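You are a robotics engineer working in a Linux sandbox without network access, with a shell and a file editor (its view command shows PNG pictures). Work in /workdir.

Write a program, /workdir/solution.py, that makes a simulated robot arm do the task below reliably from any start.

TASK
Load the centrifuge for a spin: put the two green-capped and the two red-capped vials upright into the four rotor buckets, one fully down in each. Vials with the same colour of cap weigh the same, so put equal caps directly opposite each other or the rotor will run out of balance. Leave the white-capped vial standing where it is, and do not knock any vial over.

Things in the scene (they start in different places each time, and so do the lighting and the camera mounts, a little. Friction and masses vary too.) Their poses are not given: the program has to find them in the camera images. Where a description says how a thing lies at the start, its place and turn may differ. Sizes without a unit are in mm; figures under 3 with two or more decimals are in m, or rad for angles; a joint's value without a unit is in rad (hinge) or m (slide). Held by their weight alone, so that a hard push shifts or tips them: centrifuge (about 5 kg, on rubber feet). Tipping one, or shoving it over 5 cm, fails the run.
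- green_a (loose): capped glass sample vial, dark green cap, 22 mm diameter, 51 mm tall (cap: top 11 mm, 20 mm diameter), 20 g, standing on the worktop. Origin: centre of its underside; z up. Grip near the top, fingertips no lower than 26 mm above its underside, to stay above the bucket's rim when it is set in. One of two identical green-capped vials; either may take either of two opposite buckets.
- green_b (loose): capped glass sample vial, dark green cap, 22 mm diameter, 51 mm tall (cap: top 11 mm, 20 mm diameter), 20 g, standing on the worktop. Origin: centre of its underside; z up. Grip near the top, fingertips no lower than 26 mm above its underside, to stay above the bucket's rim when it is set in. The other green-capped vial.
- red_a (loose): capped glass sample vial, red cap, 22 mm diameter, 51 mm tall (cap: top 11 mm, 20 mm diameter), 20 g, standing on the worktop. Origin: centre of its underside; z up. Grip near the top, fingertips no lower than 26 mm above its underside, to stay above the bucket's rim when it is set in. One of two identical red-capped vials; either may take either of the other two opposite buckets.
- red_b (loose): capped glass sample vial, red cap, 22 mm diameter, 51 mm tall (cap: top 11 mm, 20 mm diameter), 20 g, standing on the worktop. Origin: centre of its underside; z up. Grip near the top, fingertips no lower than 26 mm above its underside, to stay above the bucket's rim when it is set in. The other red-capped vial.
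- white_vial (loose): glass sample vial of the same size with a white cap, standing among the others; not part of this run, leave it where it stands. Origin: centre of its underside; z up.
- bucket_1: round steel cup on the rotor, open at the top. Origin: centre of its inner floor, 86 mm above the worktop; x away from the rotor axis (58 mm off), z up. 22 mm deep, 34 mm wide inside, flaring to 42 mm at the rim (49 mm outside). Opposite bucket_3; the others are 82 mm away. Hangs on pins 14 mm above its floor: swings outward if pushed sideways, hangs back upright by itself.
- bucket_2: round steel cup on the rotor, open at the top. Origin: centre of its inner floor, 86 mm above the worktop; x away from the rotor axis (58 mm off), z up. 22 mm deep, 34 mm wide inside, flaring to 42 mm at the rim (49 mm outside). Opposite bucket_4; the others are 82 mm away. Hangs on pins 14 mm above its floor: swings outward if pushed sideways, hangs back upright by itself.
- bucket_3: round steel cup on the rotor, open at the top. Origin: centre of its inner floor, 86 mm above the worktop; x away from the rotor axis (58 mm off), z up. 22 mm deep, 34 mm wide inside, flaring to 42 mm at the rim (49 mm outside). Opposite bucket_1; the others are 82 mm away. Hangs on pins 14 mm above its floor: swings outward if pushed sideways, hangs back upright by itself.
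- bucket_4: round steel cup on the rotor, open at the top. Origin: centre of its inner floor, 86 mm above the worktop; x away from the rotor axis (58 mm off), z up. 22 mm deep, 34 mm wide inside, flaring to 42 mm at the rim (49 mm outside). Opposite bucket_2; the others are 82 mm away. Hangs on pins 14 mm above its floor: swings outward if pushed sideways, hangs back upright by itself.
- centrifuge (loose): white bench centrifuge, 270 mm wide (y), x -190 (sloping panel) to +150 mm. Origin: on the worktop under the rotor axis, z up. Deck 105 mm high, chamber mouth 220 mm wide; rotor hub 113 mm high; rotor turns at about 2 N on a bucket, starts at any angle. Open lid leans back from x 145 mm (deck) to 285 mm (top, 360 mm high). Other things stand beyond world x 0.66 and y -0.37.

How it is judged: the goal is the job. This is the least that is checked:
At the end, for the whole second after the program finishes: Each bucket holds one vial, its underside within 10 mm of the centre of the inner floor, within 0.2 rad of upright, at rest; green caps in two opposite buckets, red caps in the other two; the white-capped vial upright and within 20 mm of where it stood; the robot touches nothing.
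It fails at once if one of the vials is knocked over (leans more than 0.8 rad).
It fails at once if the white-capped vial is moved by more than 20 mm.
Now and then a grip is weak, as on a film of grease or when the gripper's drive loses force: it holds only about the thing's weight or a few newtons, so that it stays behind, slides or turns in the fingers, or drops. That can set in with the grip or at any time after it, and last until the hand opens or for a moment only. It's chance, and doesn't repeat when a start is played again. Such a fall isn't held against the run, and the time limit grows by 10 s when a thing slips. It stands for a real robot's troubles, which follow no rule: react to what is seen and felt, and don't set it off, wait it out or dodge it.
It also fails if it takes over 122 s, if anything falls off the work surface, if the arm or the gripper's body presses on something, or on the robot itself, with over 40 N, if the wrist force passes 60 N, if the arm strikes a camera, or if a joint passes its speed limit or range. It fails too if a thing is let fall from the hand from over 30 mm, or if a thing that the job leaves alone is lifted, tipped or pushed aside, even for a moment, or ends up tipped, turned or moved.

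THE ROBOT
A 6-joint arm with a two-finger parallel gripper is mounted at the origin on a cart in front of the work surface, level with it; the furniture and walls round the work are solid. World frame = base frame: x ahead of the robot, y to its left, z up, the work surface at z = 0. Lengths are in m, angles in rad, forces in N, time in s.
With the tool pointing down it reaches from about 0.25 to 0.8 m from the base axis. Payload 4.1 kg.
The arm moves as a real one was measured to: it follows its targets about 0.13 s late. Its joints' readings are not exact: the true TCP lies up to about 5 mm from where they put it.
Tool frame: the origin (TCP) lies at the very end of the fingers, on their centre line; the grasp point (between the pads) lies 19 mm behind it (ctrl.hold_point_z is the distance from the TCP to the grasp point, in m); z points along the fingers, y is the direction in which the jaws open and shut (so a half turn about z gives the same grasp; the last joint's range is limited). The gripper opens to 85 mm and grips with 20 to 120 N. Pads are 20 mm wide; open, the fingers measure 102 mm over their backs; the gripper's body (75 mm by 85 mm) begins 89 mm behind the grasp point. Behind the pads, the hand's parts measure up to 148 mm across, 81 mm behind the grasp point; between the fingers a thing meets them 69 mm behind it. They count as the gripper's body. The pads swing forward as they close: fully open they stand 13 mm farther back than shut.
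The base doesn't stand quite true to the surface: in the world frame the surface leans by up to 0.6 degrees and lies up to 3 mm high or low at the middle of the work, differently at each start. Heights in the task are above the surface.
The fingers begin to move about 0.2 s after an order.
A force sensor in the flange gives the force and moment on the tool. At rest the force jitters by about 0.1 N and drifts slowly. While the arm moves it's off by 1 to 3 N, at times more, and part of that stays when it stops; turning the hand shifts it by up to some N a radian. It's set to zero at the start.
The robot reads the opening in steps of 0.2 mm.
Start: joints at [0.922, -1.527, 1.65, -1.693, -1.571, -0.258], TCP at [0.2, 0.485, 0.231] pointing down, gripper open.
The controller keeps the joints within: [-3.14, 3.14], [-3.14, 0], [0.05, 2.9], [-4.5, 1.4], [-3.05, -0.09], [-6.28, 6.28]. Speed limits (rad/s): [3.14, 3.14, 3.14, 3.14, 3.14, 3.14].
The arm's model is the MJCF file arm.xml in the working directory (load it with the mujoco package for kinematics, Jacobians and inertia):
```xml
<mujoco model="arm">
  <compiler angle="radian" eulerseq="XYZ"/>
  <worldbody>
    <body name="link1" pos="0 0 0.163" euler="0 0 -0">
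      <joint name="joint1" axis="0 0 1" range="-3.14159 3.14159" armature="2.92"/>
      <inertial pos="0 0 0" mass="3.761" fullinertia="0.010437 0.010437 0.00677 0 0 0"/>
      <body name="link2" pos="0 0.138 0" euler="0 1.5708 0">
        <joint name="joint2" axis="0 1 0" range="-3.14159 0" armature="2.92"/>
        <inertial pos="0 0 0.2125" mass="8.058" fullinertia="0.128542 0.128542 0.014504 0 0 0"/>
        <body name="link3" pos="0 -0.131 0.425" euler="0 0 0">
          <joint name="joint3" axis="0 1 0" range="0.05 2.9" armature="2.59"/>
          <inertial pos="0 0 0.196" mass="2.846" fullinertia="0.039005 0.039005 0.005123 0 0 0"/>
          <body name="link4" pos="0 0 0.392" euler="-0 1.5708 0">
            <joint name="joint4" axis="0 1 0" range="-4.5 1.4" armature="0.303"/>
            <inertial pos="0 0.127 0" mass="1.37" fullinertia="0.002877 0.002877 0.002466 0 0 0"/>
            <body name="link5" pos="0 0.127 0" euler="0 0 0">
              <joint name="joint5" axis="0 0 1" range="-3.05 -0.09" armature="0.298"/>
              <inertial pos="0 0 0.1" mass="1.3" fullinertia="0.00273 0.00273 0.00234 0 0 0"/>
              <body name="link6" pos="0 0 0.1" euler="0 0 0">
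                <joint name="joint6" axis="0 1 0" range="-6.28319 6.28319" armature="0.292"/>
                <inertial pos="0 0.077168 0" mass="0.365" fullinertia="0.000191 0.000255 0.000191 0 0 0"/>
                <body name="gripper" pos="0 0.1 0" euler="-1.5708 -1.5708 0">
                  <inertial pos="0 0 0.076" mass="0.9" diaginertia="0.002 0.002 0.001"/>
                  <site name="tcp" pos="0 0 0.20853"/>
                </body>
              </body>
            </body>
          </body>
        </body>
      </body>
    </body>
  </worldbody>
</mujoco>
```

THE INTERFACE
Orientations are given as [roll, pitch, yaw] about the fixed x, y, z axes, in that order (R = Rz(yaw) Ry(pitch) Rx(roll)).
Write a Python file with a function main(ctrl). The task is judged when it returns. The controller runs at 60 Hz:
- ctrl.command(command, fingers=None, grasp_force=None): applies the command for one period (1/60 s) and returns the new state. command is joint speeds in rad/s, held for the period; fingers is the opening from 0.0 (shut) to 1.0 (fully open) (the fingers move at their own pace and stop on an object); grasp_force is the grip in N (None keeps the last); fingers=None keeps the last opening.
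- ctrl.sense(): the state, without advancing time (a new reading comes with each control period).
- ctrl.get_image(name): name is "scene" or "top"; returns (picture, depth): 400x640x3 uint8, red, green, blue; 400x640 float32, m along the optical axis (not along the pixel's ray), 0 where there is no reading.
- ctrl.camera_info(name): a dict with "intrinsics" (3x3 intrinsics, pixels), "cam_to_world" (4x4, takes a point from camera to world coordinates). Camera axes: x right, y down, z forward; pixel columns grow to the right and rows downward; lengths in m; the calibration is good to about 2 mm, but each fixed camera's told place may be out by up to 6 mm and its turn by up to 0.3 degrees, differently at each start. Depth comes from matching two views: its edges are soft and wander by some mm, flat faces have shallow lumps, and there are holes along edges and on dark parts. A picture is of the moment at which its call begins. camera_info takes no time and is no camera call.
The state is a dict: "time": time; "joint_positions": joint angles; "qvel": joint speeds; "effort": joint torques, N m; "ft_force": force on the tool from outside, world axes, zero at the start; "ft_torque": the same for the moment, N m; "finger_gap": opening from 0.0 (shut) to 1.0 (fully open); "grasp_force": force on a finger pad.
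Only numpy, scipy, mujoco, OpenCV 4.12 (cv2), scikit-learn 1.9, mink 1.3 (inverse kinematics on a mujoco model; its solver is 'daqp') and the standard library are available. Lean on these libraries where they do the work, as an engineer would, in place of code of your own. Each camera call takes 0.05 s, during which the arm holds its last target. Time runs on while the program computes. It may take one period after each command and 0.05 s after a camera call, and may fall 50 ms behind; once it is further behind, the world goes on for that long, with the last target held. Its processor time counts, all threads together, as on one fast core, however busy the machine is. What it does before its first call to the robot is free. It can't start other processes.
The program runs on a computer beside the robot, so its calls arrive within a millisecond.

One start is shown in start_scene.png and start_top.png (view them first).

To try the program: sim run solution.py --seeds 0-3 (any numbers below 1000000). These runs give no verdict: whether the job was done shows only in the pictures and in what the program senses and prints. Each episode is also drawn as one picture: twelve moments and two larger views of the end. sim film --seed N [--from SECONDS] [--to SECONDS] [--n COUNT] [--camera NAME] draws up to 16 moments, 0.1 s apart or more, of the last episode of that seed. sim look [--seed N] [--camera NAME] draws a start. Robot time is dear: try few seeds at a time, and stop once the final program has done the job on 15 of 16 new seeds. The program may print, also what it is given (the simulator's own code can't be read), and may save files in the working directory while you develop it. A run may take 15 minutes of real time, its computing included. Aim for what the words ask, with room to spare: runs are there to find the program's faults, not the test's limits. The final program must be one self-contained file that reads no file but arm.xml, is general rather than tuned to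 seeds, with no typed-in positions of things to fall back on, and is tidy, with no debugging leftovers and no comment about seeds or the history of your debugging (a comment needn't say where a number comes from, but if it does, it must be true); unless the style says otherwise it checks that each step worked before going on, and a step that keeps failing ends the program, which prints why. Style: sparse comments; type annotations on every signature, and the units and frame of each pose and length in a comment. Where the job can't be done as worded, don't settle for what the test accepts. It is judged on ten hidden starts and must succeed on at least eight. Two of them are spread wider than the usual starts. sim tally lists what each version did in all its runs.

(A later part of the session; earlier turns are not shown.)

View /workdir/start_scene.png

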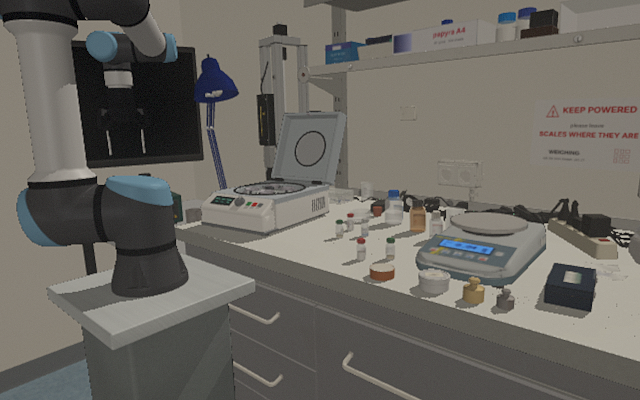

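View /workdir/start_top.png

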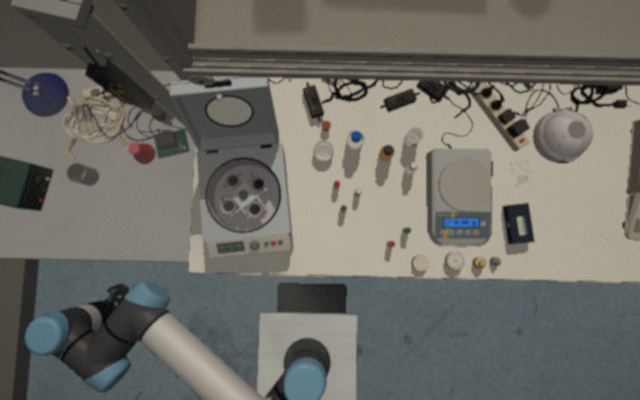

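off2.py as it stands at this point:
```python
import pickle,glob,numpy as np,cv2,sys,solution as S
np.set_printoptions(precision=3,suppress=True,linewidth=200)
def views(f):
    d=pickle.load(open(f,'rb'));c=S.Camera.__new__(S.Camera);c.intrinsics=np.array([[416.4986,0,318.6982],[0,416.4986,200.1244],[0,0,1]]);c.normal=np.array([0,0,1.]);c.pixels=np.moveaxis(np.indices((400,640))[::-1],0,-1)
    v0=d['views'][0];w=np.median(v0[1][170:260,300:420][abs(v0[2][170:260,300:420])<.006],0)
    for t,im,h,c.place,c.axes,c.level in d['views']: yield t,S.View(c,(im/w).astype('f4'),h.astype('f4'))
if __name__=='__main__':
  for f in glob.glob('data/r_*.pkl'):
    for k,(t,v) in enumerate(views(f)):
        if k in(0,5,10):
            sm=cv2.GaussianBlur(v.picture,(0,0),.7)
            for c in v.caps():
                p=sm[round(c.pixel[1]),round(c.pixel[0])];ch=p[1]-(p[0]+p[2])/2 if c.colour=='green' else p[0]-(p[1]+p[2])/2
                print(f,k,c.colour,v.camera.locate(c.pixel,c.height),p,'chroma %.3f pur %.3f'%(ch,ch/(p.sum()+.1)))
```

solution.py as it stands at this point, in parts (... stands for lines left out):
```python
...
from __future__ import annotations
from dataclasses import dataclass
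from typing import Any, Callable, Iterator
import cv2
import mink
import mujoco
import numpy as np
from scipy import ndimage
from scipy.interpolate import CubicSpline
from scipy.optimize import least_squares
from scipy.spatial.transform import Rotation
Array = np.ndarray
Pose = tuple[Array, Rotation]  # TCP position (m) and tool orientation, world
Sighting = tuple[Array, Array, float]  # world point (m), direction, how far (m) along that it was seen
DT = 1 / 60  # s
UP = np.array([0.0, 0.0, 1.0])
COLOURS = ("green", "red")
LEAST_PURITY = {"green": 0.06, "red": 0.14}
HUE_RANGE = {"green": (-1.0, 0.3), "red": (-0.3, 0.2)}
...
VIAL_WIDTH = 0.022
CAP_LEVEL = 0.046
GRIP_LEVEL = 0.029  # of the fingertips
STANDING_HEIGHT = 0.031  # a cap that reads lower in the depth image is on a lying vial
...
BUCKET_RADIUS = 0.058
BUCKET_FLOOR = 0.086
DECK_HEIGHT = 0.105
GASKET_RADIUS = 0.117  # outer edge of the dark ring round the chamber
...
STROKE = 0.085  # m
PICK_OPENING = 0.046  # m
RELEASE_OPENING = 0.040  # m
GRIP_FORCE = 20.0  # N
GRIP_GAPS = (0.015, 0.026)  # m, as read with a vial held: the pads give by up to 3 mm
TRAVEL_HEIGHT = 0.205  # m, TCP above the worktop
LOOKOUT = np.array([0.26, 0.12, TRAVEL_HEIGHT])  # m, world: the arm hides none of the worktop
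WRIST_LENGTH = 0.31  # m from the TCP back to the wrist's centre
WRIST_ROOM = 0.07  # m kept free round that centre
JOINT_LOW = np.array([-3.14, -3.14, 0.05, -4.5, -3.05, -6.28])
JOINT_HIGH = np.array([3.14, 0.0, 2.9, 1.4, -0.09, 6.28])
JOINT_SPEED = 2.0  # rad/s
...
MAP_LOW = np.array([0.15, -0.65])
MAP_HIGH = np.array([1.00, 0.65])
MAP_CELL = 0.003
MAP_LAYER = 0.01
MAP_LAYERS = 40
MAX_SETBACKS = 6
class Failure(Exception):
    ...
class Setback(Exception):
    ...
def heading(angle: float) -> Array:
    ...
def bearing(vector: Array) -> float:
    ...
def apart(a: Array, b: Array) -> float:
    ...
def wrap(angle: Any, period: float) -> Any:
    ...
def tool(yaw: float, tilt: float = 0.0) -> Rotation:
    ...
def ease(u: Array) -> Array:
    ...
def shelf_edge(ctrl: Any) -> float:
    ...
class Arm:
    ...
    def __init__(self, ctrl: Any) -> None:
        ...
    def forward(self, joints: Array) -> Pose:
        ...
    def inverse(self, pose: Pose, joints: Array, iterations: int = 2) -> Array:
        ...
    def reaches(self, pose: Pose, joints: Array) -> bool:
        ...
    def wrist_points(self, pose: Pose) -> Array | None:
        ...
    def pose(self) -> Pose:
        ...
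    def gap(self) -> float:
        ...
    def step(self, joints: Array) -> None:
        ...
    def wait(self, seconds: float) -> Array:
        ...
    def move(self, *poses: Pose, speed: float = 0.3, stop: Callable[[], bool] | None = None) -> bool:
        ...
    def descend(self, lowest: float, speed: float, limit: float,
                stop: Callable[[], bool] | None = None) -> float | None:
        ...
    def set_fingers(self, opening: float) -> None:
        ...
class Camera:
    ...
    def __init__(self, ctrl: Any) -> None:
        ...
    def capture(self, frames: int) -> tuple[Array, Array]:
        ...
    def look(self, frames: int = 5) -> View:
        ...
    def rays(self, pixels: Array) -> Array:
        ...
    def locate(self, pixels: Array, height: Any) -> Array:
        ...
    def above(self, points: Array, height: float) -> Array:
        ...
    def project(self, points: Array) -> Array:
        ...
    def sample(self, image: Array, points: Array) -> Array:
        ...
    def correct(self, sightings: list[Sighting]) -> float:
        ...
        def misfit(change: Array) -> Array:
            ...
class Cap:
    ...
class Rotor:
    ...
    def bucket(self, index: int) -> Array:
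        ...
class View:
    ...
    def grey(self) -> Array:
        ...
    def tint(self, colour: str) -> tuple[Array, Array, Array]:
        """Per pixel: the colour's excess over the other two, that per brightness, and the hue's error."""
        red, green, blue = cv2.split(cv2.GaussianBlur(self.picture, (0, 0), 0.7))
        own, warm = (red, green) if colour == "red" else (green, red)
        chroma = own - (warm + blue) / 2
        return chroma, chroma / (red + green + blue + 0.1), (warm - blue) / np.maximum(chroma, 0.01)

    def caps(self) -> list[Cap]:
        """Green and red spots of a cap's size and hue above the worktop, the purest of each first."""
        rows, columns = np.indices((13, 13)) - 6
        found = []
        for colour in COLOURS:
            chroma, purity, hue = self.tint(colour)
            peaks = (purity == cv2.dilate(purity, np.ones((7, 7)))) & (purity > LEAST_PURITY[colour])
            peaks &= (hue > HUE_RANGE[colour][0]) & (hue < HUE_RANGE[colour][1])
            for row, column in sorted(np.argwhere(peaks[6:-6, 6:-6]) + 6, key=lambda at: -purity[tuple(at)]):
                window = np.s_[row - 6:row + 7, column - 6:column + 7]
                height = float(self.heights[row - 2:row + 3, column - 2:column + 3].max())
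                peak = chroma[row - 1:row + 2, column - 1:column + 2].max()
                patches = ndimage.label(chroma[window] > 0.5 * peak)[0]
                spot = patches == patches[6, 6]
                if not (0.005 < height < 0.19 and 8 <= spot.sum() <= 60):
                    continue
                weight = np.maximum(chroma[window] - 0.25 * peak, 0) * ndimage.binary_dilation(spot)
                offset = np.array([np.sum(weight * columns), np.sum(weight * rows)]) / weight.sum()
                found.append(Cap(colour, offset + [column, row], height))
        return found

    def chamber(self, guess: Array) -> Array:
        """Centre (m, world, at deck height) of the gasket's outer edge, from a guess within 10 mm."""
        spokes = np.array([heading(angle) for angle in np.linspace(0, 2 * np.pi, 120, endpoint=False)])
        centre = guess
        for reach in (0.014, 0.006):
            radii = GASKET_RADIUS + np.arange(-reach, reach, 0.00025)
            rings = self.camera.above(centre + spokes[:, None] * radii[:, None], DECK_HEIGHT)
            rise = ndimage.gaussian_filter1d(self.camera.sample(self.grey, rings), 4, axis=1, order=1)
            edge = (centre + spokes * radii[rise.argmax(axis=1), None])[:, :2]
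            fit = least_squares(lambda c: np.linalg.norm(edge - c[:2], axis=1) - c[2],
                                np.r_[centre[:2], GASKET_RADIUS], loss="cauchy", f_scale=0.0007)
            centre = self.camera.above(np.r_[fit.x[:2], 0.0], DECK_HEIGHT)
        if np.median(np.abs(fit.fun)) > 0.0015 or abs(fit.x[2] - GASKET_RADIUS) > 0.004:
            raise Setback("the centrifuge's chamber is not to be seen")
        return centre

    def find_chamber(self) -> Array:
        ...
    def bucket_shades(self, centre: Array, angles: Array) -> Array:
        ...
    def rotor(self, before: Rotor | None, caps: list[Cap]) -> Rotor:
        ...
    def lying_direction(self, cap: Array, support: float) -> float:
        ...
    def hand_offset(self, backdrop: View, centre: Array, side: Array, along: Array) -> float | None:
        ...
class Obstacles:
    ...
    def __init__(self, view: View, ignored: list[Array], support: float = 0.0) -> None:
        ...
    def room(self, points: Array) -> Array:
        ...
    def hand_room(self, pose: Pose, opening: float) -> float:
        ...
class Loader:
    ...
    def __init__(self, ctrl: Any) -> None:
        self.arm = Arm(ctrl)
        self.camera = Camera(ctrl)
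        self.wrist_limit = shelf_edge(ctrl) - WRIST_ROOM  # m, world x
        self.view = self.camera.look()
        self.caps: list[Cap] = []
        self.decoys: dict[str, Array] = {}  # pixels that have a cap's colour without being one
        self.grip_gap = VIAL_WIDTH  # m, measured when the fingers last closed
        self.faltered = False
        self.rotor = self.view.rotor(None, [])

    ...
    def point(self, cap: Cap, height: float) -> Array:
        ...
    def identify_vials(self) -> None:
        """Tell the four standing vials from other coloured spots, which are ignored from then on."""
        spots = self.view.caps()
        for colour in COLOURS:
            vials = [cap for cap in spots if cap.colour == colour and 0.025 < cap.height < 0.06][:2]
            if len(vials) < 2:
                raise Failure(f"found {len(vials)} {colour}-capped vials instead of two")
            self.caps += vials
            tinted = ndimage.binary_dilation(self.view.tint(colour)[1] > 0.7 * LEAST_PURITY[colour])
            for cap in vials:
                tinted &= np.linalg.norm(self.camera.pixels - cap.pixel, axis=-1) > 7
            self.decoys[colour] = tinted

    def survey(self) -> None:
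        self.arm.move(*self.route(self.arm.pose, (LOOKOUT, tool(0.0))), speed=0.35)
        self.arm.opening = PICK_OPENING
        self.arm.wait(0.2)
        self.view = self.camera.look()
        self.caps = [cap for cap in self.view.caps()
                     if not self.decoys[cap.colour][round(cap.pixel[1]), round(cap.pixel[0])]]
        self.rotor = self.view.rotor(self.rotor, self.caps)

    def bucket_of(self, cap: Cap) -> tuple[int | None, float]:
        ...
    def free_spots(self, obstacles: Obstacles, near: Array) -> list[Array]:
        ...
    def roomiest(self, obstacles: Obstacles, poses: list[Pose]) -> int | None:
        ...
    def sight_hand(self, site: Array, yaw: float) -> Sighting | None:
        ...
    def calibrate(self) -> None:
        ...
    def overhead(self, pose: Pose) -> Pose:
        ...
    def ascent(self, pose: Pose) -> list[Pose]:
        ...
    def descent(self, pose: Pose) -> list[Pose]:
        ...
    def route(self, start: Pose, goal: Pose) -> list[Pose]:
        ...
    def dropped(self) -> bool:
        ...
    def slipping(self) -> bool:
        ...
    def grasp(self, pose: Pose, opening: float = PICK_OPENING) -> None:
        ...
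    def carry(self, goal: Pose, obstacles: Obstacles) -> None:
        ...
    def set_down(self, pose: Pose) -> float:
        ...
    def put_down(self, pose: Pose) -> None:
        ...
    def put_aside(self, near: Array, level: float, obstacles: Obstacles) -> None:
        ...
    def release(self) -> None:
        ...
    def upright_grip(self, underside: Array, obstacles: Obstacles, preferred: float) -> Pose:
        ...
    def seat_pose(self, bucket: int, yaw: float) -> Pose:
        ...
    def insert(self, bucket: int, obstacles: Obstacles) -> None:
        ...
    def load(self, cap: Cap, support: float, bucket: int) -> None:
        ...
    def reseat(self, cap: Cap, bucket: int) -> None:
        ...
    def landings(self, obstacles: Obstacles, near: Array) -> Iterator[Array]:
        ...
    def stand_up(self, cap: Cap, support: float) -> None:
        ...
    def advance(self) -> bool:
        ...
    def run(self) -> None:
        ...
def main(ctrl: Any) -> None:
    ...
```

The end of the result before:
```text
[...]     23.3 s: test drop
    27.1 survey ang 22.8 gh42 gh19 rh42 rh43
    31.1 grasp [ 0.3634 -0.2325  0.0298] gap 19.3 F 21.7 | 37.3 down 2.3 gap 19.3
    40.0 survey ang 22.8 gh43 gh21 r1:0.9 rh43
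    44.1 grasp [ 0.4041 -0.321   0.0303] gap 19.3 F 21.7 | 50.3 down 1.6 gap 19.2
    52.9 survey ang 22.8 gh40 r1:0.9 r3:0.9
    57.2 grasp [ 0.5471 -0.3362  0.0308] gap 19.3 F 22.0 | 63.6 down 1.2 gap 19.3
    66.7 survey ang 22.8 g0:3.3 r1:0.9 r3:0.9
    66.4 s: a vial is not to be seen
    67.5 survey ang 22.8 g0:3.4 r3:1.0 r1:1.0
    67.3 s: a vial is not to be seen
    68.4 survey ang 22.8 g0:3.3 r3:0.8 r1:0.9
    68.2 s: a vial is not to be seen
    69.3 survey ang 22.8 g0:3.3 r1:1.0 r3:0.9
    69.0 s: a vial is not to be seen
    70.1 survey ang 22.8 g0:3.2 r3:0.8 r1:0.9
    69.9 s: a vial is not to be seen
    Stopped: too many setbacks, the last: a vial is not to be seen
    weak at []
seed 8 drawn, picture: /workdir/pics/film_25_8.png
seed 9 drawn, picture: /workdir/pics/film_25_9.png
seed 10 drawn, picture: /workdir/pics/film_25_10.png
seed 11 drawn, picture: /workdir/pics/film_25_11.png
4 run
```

```bash
cd /workdir; cat > v3.py <<'E'
import numpy as np,cv2,off2,sys
rows=[]
for tag in sys.argv[1:]:
    V=[v for t,v in off2.views(f'data/r_{tag}.pkl')][6:10]
    rows.append(np.hstack([cv2.resize((v.picture[130:290,280:450]*200).clip(0,255).astype('u1'),None,fx=2.9,fy=2.9,interpolation=cv2.INTER_CUBIC) for v in V]))
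    for v in V:
        ch,pu,hue=v.tint('green');pk=(pu==cv2.dilate(pu,np.ones((7,7))))&(pu>.025)&(v.heights<.033)&(v.heights>.003);pk[:130]=0;pk[290:]=0;pk[:,:280]=0;pk[:,450:]=0
        print(tag,[(int(r),int(c),'%.3f %.3f %.2f h%.3f'%(ch[r,c],pu[r,c],hue[r,c],v.heights[r,c])) for r,c in np.argwhere(pk)])
cv2.imwrite('t.png',np.vstack(rows)[...,::-1])
E
python v3.py a43c69 65d058 66f2d7 b52c2a
```

View /workdir/t.png

```text
a43c69 []
a43c69 []
a43c69 []
a43c69 []
65d058 [(213, 336, '0.073 0.051 -0.10 h0.015')]
65d058 [(213, 336, '0.072 0.049 -0.08 h0.015')]
65d058 [(213, 336, '0.072 0.049 -0.13 h0.014')]
65d058 [(213, 336, '0.073 0.050 -0.07 h0.016')]
66f2d7 [(242, 359, '0.048 0.027 -0.33 h0.010')]
66f2d7 [(242, 358, '0.047 0.027 -0.36 h0.008')]
66f2d7 [(242, 359, '0.049 0.028 -0.39 h0.009')]
66f2d7 [(242, 358, '0.047 0.026 -0.41 h0.007')]
b52c2a [(233, 410, '0.075 0.062 -0.50 h0.013')]
b52c2a [(233, 410, '0.074 0.061 -0.46 h0.018')]
b52c2a [(233, 410, '0.073 0.060 -0.52 h0.015')]
b52c2a [(233, 410, '0.072 0.060 -0.49 h0.015')]
```

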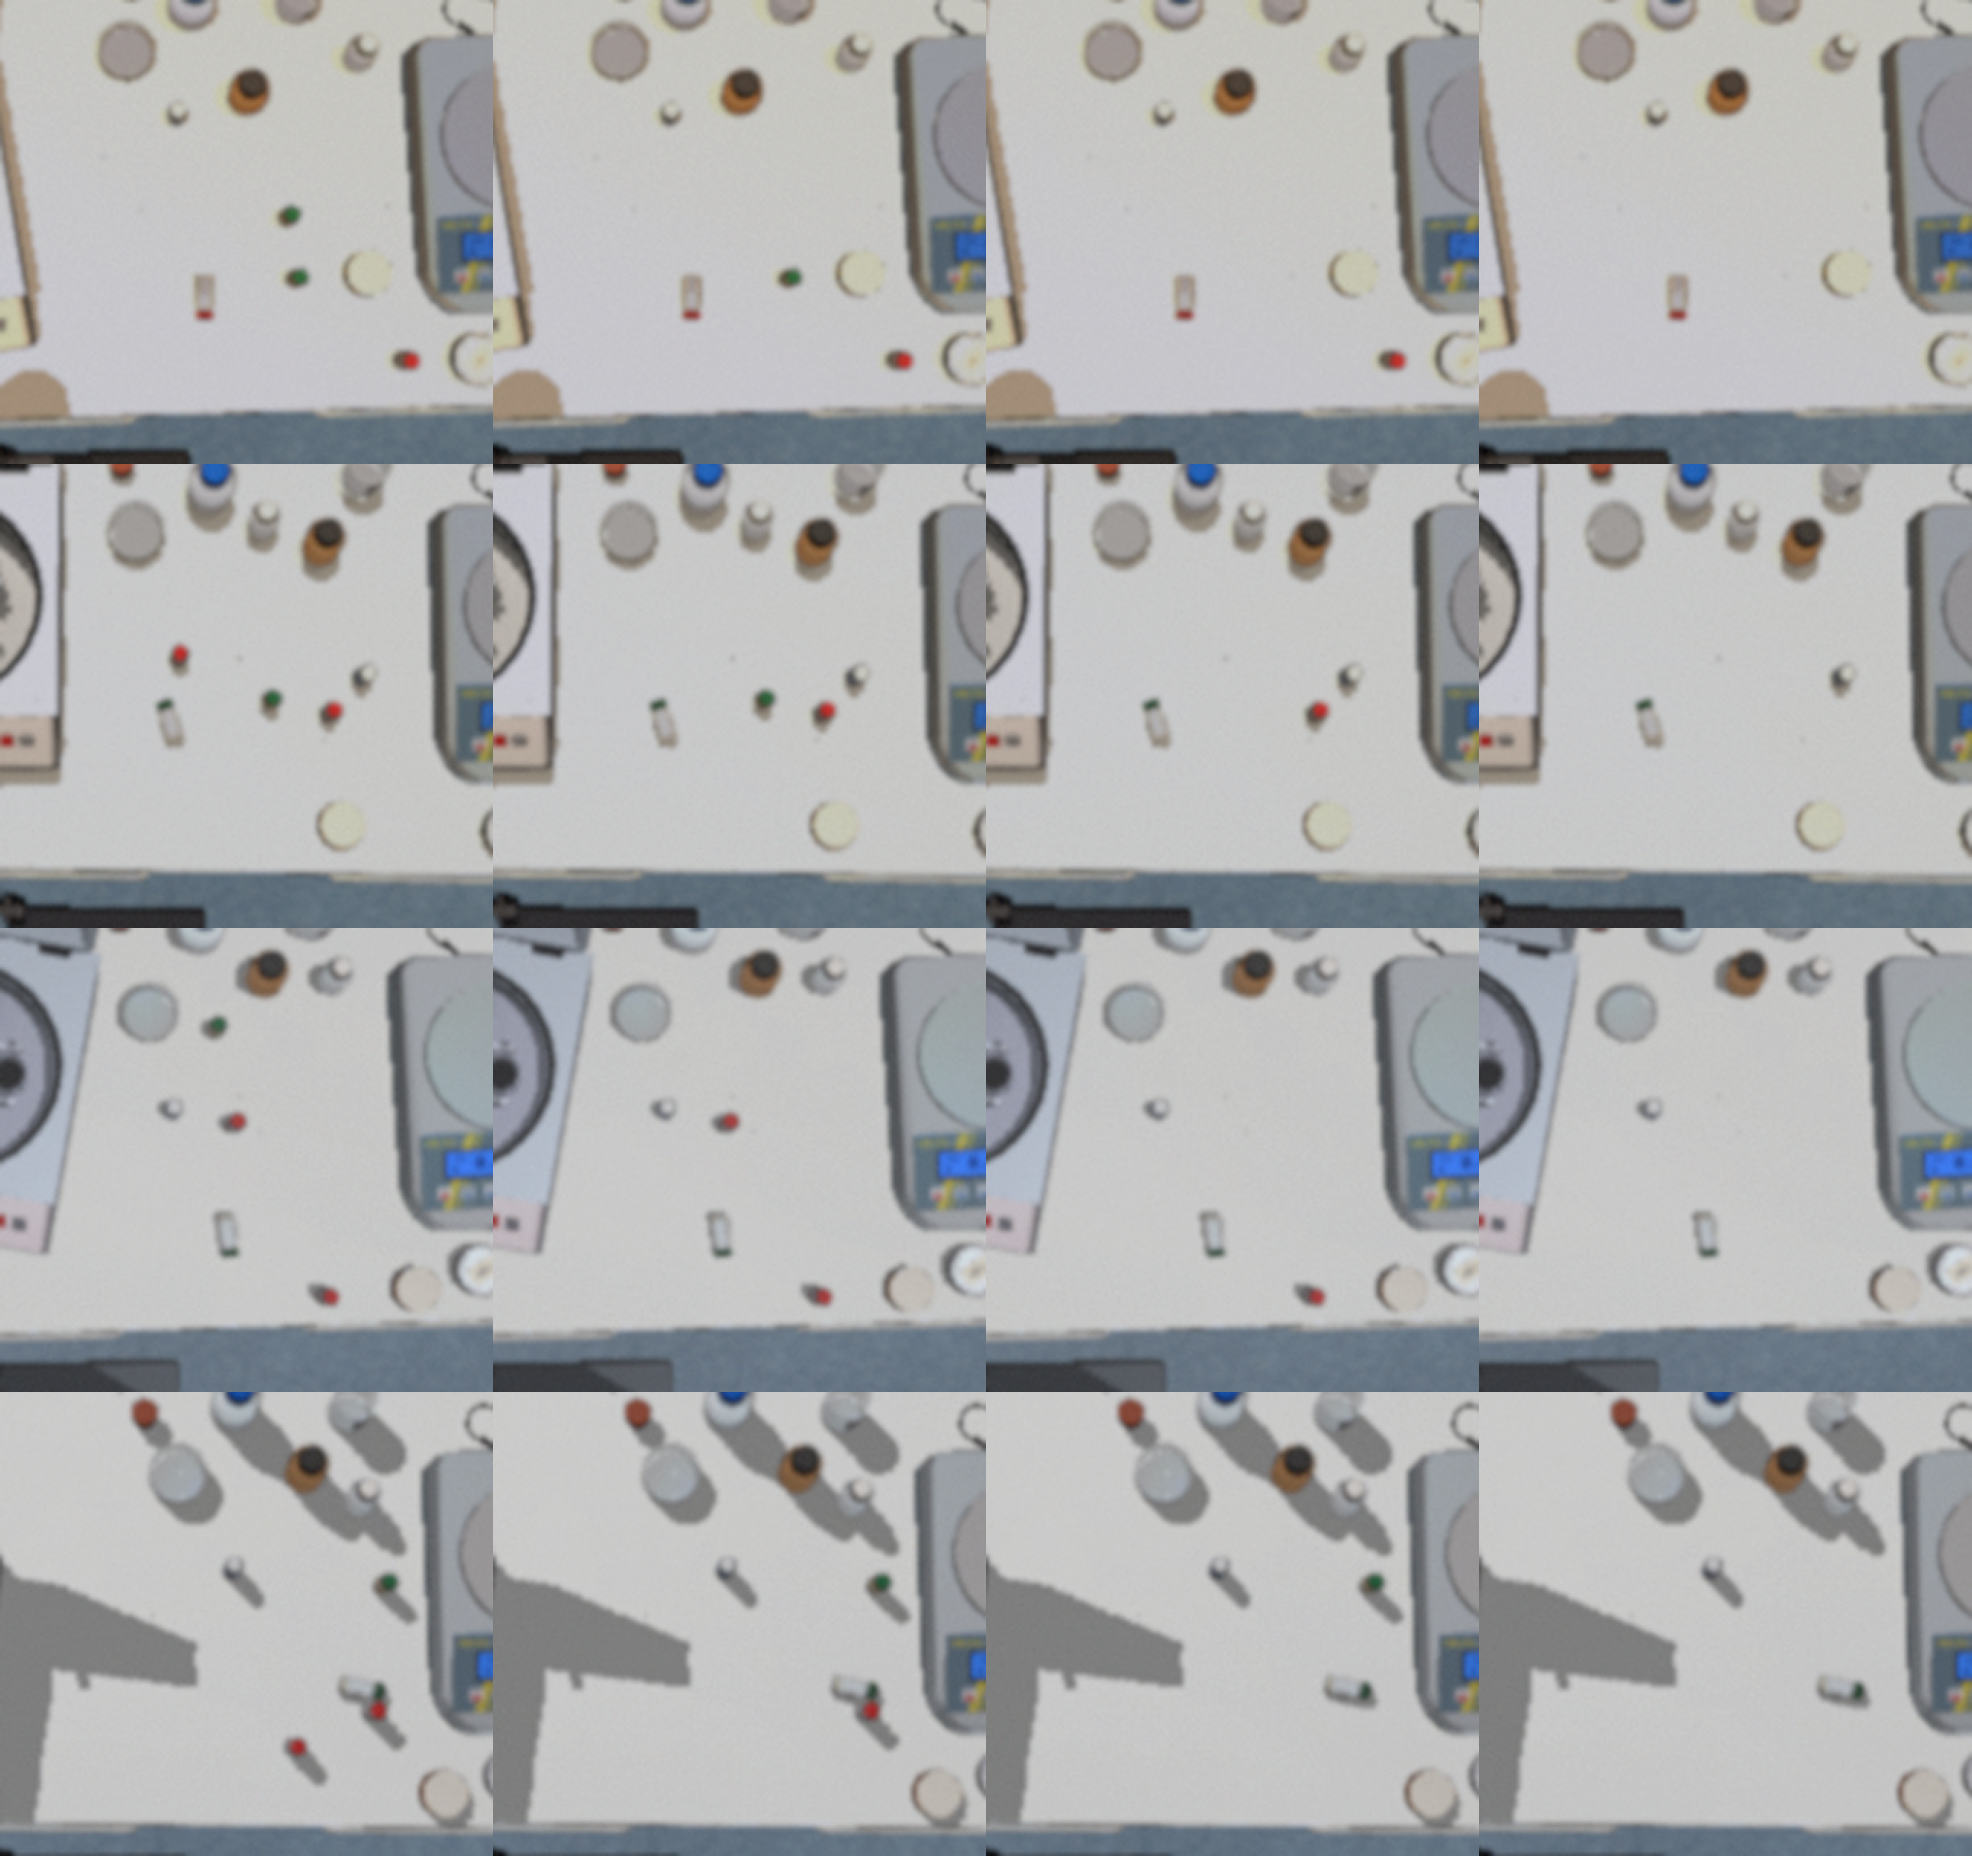

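```bash
cd /workdir; python - <<'E'
s=open('solution.py').read()
def rep(a,b):
    global s
    assert s.count(a)==1,a
    s=s.replace(a,b)
def between(a,b,new):
    global s
    i=s.index(a);j=s.index(b,i);s=s[:i]+new+s[j:]
between("    def caps(self)","    def chamber(",'''    def cap_at(self, colour: str, chroma: Array, row: int, column: int) -> Cap | None:
        """The cap at a peak of colour, if the spot is of a cap's size and above the worktop."""
        window = chroma[row - 6:row + 7, column - 6:column + 7]
        if window.shape != (13, 13):
            return None
        height = float(self.heights[row - 2:row + 3, column - 2:column + 3].max())
        peak = window[5:8, 5:8].max()
        patches = ndimage.label(window > 0.5 * peak)[0]
        spot = patches == patches[6, 6]
        if not (0.005 < height < 0.19 and 8 <= spot.sum() <= 60):
            return None
        weight = np.maximum(window - 0.25 * peak, 0) * ndimage.binary_dilation(spot)
        return Cap(colour, np.array(ndimage.center_of_mass(weight))[::-1] + [column - 6, row - 6], height)

    def caps(self, colour: str) -> list[Cap]:
        """Spots that look like caps of a colour, the purest first."""
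        chroma, purity, hue = self.tint(colour)
        peaks = (purity == cv2.dilate(purity, np.ones((7, 7)))) & (purity > LEAST_PURITY[colour])
        peaks &= (hue > HUE_RANGE[colour][0]) & (hue < HUE_RANGE[colour][1])
        places = sorted(np.argwhere(peaks), key=lambda place: -purity[tuple(place)])
        return [cap for place in places if (cap := self.cap_at(colour, chroma, *place))]

    def faint_caps(self, colour: str, first: View) -> list[Cap]:
        """Dark spots that have gained a little of the colour since `first`: caps seen from the side."""
        gain = self.tint(colour)[0] - np.maximum(first.tint(colour)[0], 0)
        peaks = (gain == cv2.dilate(gain, np.ones((7, 7)))) & (gain > 0.025) & (self.grey < 0.75)
        peaks &= cv2.dilate(np.maximum(self.heights, first.heights), np.ones((7, 7))) < 0.19
        places = sorted(np.argwhere(peaks), key=lambda place: -gain[tuple(place)])
        return [cap for place in places if (cap := self.cap_at(colour, gain, *place))]

''')
rep("""        spots = self.view.caps()
        for colour in COLOURS:
            vials = [cap for cap in spots if cap.colour == colour and 0.025""","""        for colour in COLOURS:
            vials = [cap for cap in self.view.caps(colour) if 0.025""")
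between("        self.caps = [cap for cap in self.view.caps()","        self.rotor = self.view.rotor(self.rotor","""        self.caps = [cap for colour in COLOURS for cap in self.vials_seen(colour)]
""")
rep("    def survey(",'''    def vials_seen(self, colour: str) -> list[Cap]:
        def genuine(cap: Cap) -> bool:
            return not self.decoys[colour][round(cap.pixel[1]), round(cap.pixel[0])]

        caps = list(filter(genuine, self.view.caps(colour)))
        if len(caps) < 2:
            for faint in filter(genuine, self.view.faint_caps(colour, self.first_view)):
                if all(np.linalg.norm(faint.pixel - cap.pixel) > 4 for cap in caps):
                    caps.append(faint)
        return caps[:2]

    def survey(''')
rep("        self.view = self.camera.look()\n        self.caps: list","        self.first_view = self.view = self.camera.look()\n        self.caps: list")
open('solution.py','w').write(s)
E
cat > off3.py <<'E'
import glob,numpy as np,off2,solution as S
for f in sorted(glob.glob('data/r_*.pkl')):
    V=[v for t,v in off2.views(f)]
    L=S.Loader.__new__(S.Loader);L.view=L.first_view=V[0];L.camera=V[0].camera;L.caps=[];L.decoys={};L.identify_vials();print(f)
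    for v in V[5:11]:
        L.view=v;o=[]
        for col in S.COLOURS:
            cs=L.vials_seen(col)
            o+=[col[0]+'%d'%(c.height*1e3)+('@%d'%np.degrees(v.lying_direction(L.point(c,.011),0)) if c.height<.031 else '') for c in cs]
            g=lambda c:not L.decoys[col][round(c.pixel[1]),round(c.pixel[0])]
            ex=[c for c in v.faint_caps(col,V[0])+v.caps(col) if g(c) and all(np.linalg.norm(c.pixel-k.pixel)>4 for k in cs)]
            if ex:o.append('EXTRA'+str([(c.pixel.round().tolist(),round(c.height,3)) for c in ex]))
        print('  ',*o,end=' |')
    print()
E
python off3.py
```

```text
data/r_14dd72.pkl
   g39 g42 r42 r45 EXTRA[([273.0, 267.0], 0.014)] |   g42 g38 r136 r45 EXTRA[([273.0, 268.0], 0.01)] |   g38 g42 r135 r44 EXTRA[([273.0, 267.0], 0.017)] |   g133 g39 r134 r47 EXTRA[([223.0, 203.0], 0.126), ([273.0, 267.0], 0.006)] |   g128 g133 r134 r45 EXTRA[([223.0, 203.0], 0.131), ([232.0, 238.0], 0.124), ([273.0, 268.0], 0.008)] |   g132 g127 r134 r131 EXTRA[([223.0, 203.0], 0.127), ([232.0, 238.0], 0.124), ([274.0, 268.0], 0.01)] |
data/r_2eb24b.pkl
   g41 g41 r39 r41 |   g129 g40 r40 r39 EXTRA[([240.0, 165.0], 0.123)] |   g130 g74 r40 r40 EXTRA[([240.0, 165.0], 0.128), ([265.0, 198.0], 0.097)] |   g129 g73 r125 r40 EXTRA[([240.0, 165.0], 0.126), ([265.0, 198.0], 0.1)] |   g129 g68 r129 r127 EXTRA[([240.0, 165.0], 0.124), ([265.0, 198.0], 0.095)] |   g129 g72 r129 r124 EXTRA[([240.0, 165.0], 0.126), ([265.0, 198.0], 0.103)] |
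data/r_414bac.pkl
   g37 g41 r41 r40 |   g38 g41 r39 r39 |   g129 g38 r41 r38 EXTRA[([220.0, 203.0], 0.123)] |   g129 g130 r39 r39 EXTRA[([220.0, 203.0], 0.124)] |   g130 g130 r134 r40 EXTRA[([220.0, 203.0], 0.124)] |   g129 g130 r129 r134 EXTRA[([220.0, 203.0], 0.124)] |
data/r_6283a9.pkl
   g41 g37 r42 r40 |   g42 g37 r132 r44 |   g127 g40 r132 r43 EXTRA[([228.0, 183.0], 0.128)] |   g130 g131 r131 r42 EXTRA[([228.0, 183.0], 0.131), ([234.0, 219.0], 0.123)] |   g129 g130 r132 r131 EXTRA[([228.0, 183.0], 0.129), ([235.0, 219.0], 0.12)] |
data/r_64aa19.pkl
   g41 g39 r39 r41 |   g40 g40 r132 r39 |   g129 g42 r131 r42 EXTRA[([234.0, 179.0], 0.128)] |   g130 g40 r130 r132 EXTRA[([234.0, 179.0], 0.128)] |   g129 g131 r129 r133 EXTRA[([234.0, 179.0], 0.129), ([250.0, 147.0], 0.124)] |
data/r_65d058.pkl
   g43 g40 r36 r40 |   g42 g16@9 r39 r40 EXTRA[([340.0, 224.0], 0.019)] |   g40 g17@12 r132 r42 EXTRA[([340.0, 224.0], 0.019)] |   g130 g17@9 r132 r42 EXTRA[([248.0, 163.0], 0.129), ([340.0, 224.0], 0.019)] |   g131 g17@12 r130 r130 EXTRA[([248.0, 163.0], 0.128), ([340.0, 224.0], 0.019)] |   g129 g17@12 r131 r130 EXTRA[([248.0, 163.0], 0.126), ([340.0, 224.0], 0.02)] |
data/r_66f2d7.pkl
   g38 g42 r41 r36 |   g39 g12@189 r41 r36 |   g135 g12@189 r40 r36 EXTRA[([247.0, 176.0], 0.135)] |   g134 g12@183 r133 r42 EXTRA[([247.0, 176.0], 0.135)] |   g136 g13@186 r132 r132 EXTRA[([247.0, 176.0], 0.132)] |   g135 g14@186 r131 r133 EXTRA[([247.0, 176.0], 0.134)] |
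data/r_704750.pkl
   g39 g40 r41 r42 |   g131 g40 r43 r38 EXTRA[([229.0, 199.0], 0.129)] |   g131 g129 r44 r41 EXTRA[([229.0, 199.0], 0.128), ([265.0, 194.0], 0.121)] |   g128 g134 r132 r41 EXTRA[([229.0, 199.0], 0.132), ([265.0, 194.0], 0.127)] |   g129 g131 r130 r130 EXTRA[([229.0, 199.0], 0.127), ([265.0, 194.0], 0.127)] |
data/r_7f045b.pkl
   g41 g40 r41 r40 |   g40 g41 r135 r43 |   g130 g39 r132 r42 EXTRA[([229.0, 163.0], 0.124)] |   g129 g134 r133 r41 EXTRA[([229.0, 163.0], 0.123), ([242.0, 197.0], 0.125)] |   g132 g132 r131 r132 EXTRA[([229.0, 163.0], 0.122), ([241.0, 197.0], 0.126)] |
data/r_a43c69.pkl
   g40 g43 r46 r44 |   g42 g39 r41 r19@171 EXTRA[([350.0, 229.0], 0.019)] |   g132 g42 r41 r16@168 EXTRA[([223.0, 194.0], 0.13)] |   g134 g129 r43 r17@171 EXTRA[([223.0, 194.0], 0.132), ([258.0, 204.0], 0.125)] |   g133 g128 r129 r19@168 EXTRA[([223.0, 194.0], 0.128), ([258.0, 204.0], 0.127)] |   g127 g133 r128 r14@252 EXTRA[([223.0, 194.0], 0.128), ([258.0, 205.0], 0.124)] |
data/r_b52c2a.pkl
   g43 g42 r43 r41 |   g42 g19@264 r41 r42 |   g42 g21@264 r132 r42 |   g40 g17@264 r132 r129 |   g131 g19@258 r132 r132 EXTRA[([224.0, 209.0], 0.125)] |   g129 g18@261 r130 r132 EXTRA[([224.0, 209.0], 0.124)] |
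data/r_cbc79a.pkl
   g38 g40 r40 r37 |   g40 g40 r134 r38 |   g41 g42 r136 r133 |   g133 g40 r135 r130 EXTRA[([205.0, 202.0], 0.128)] |   g133 g133 r135 r133 EXTRA[([205.0, 202.0], 0.129), ([226.0, 172.0], 0.128)] |
```

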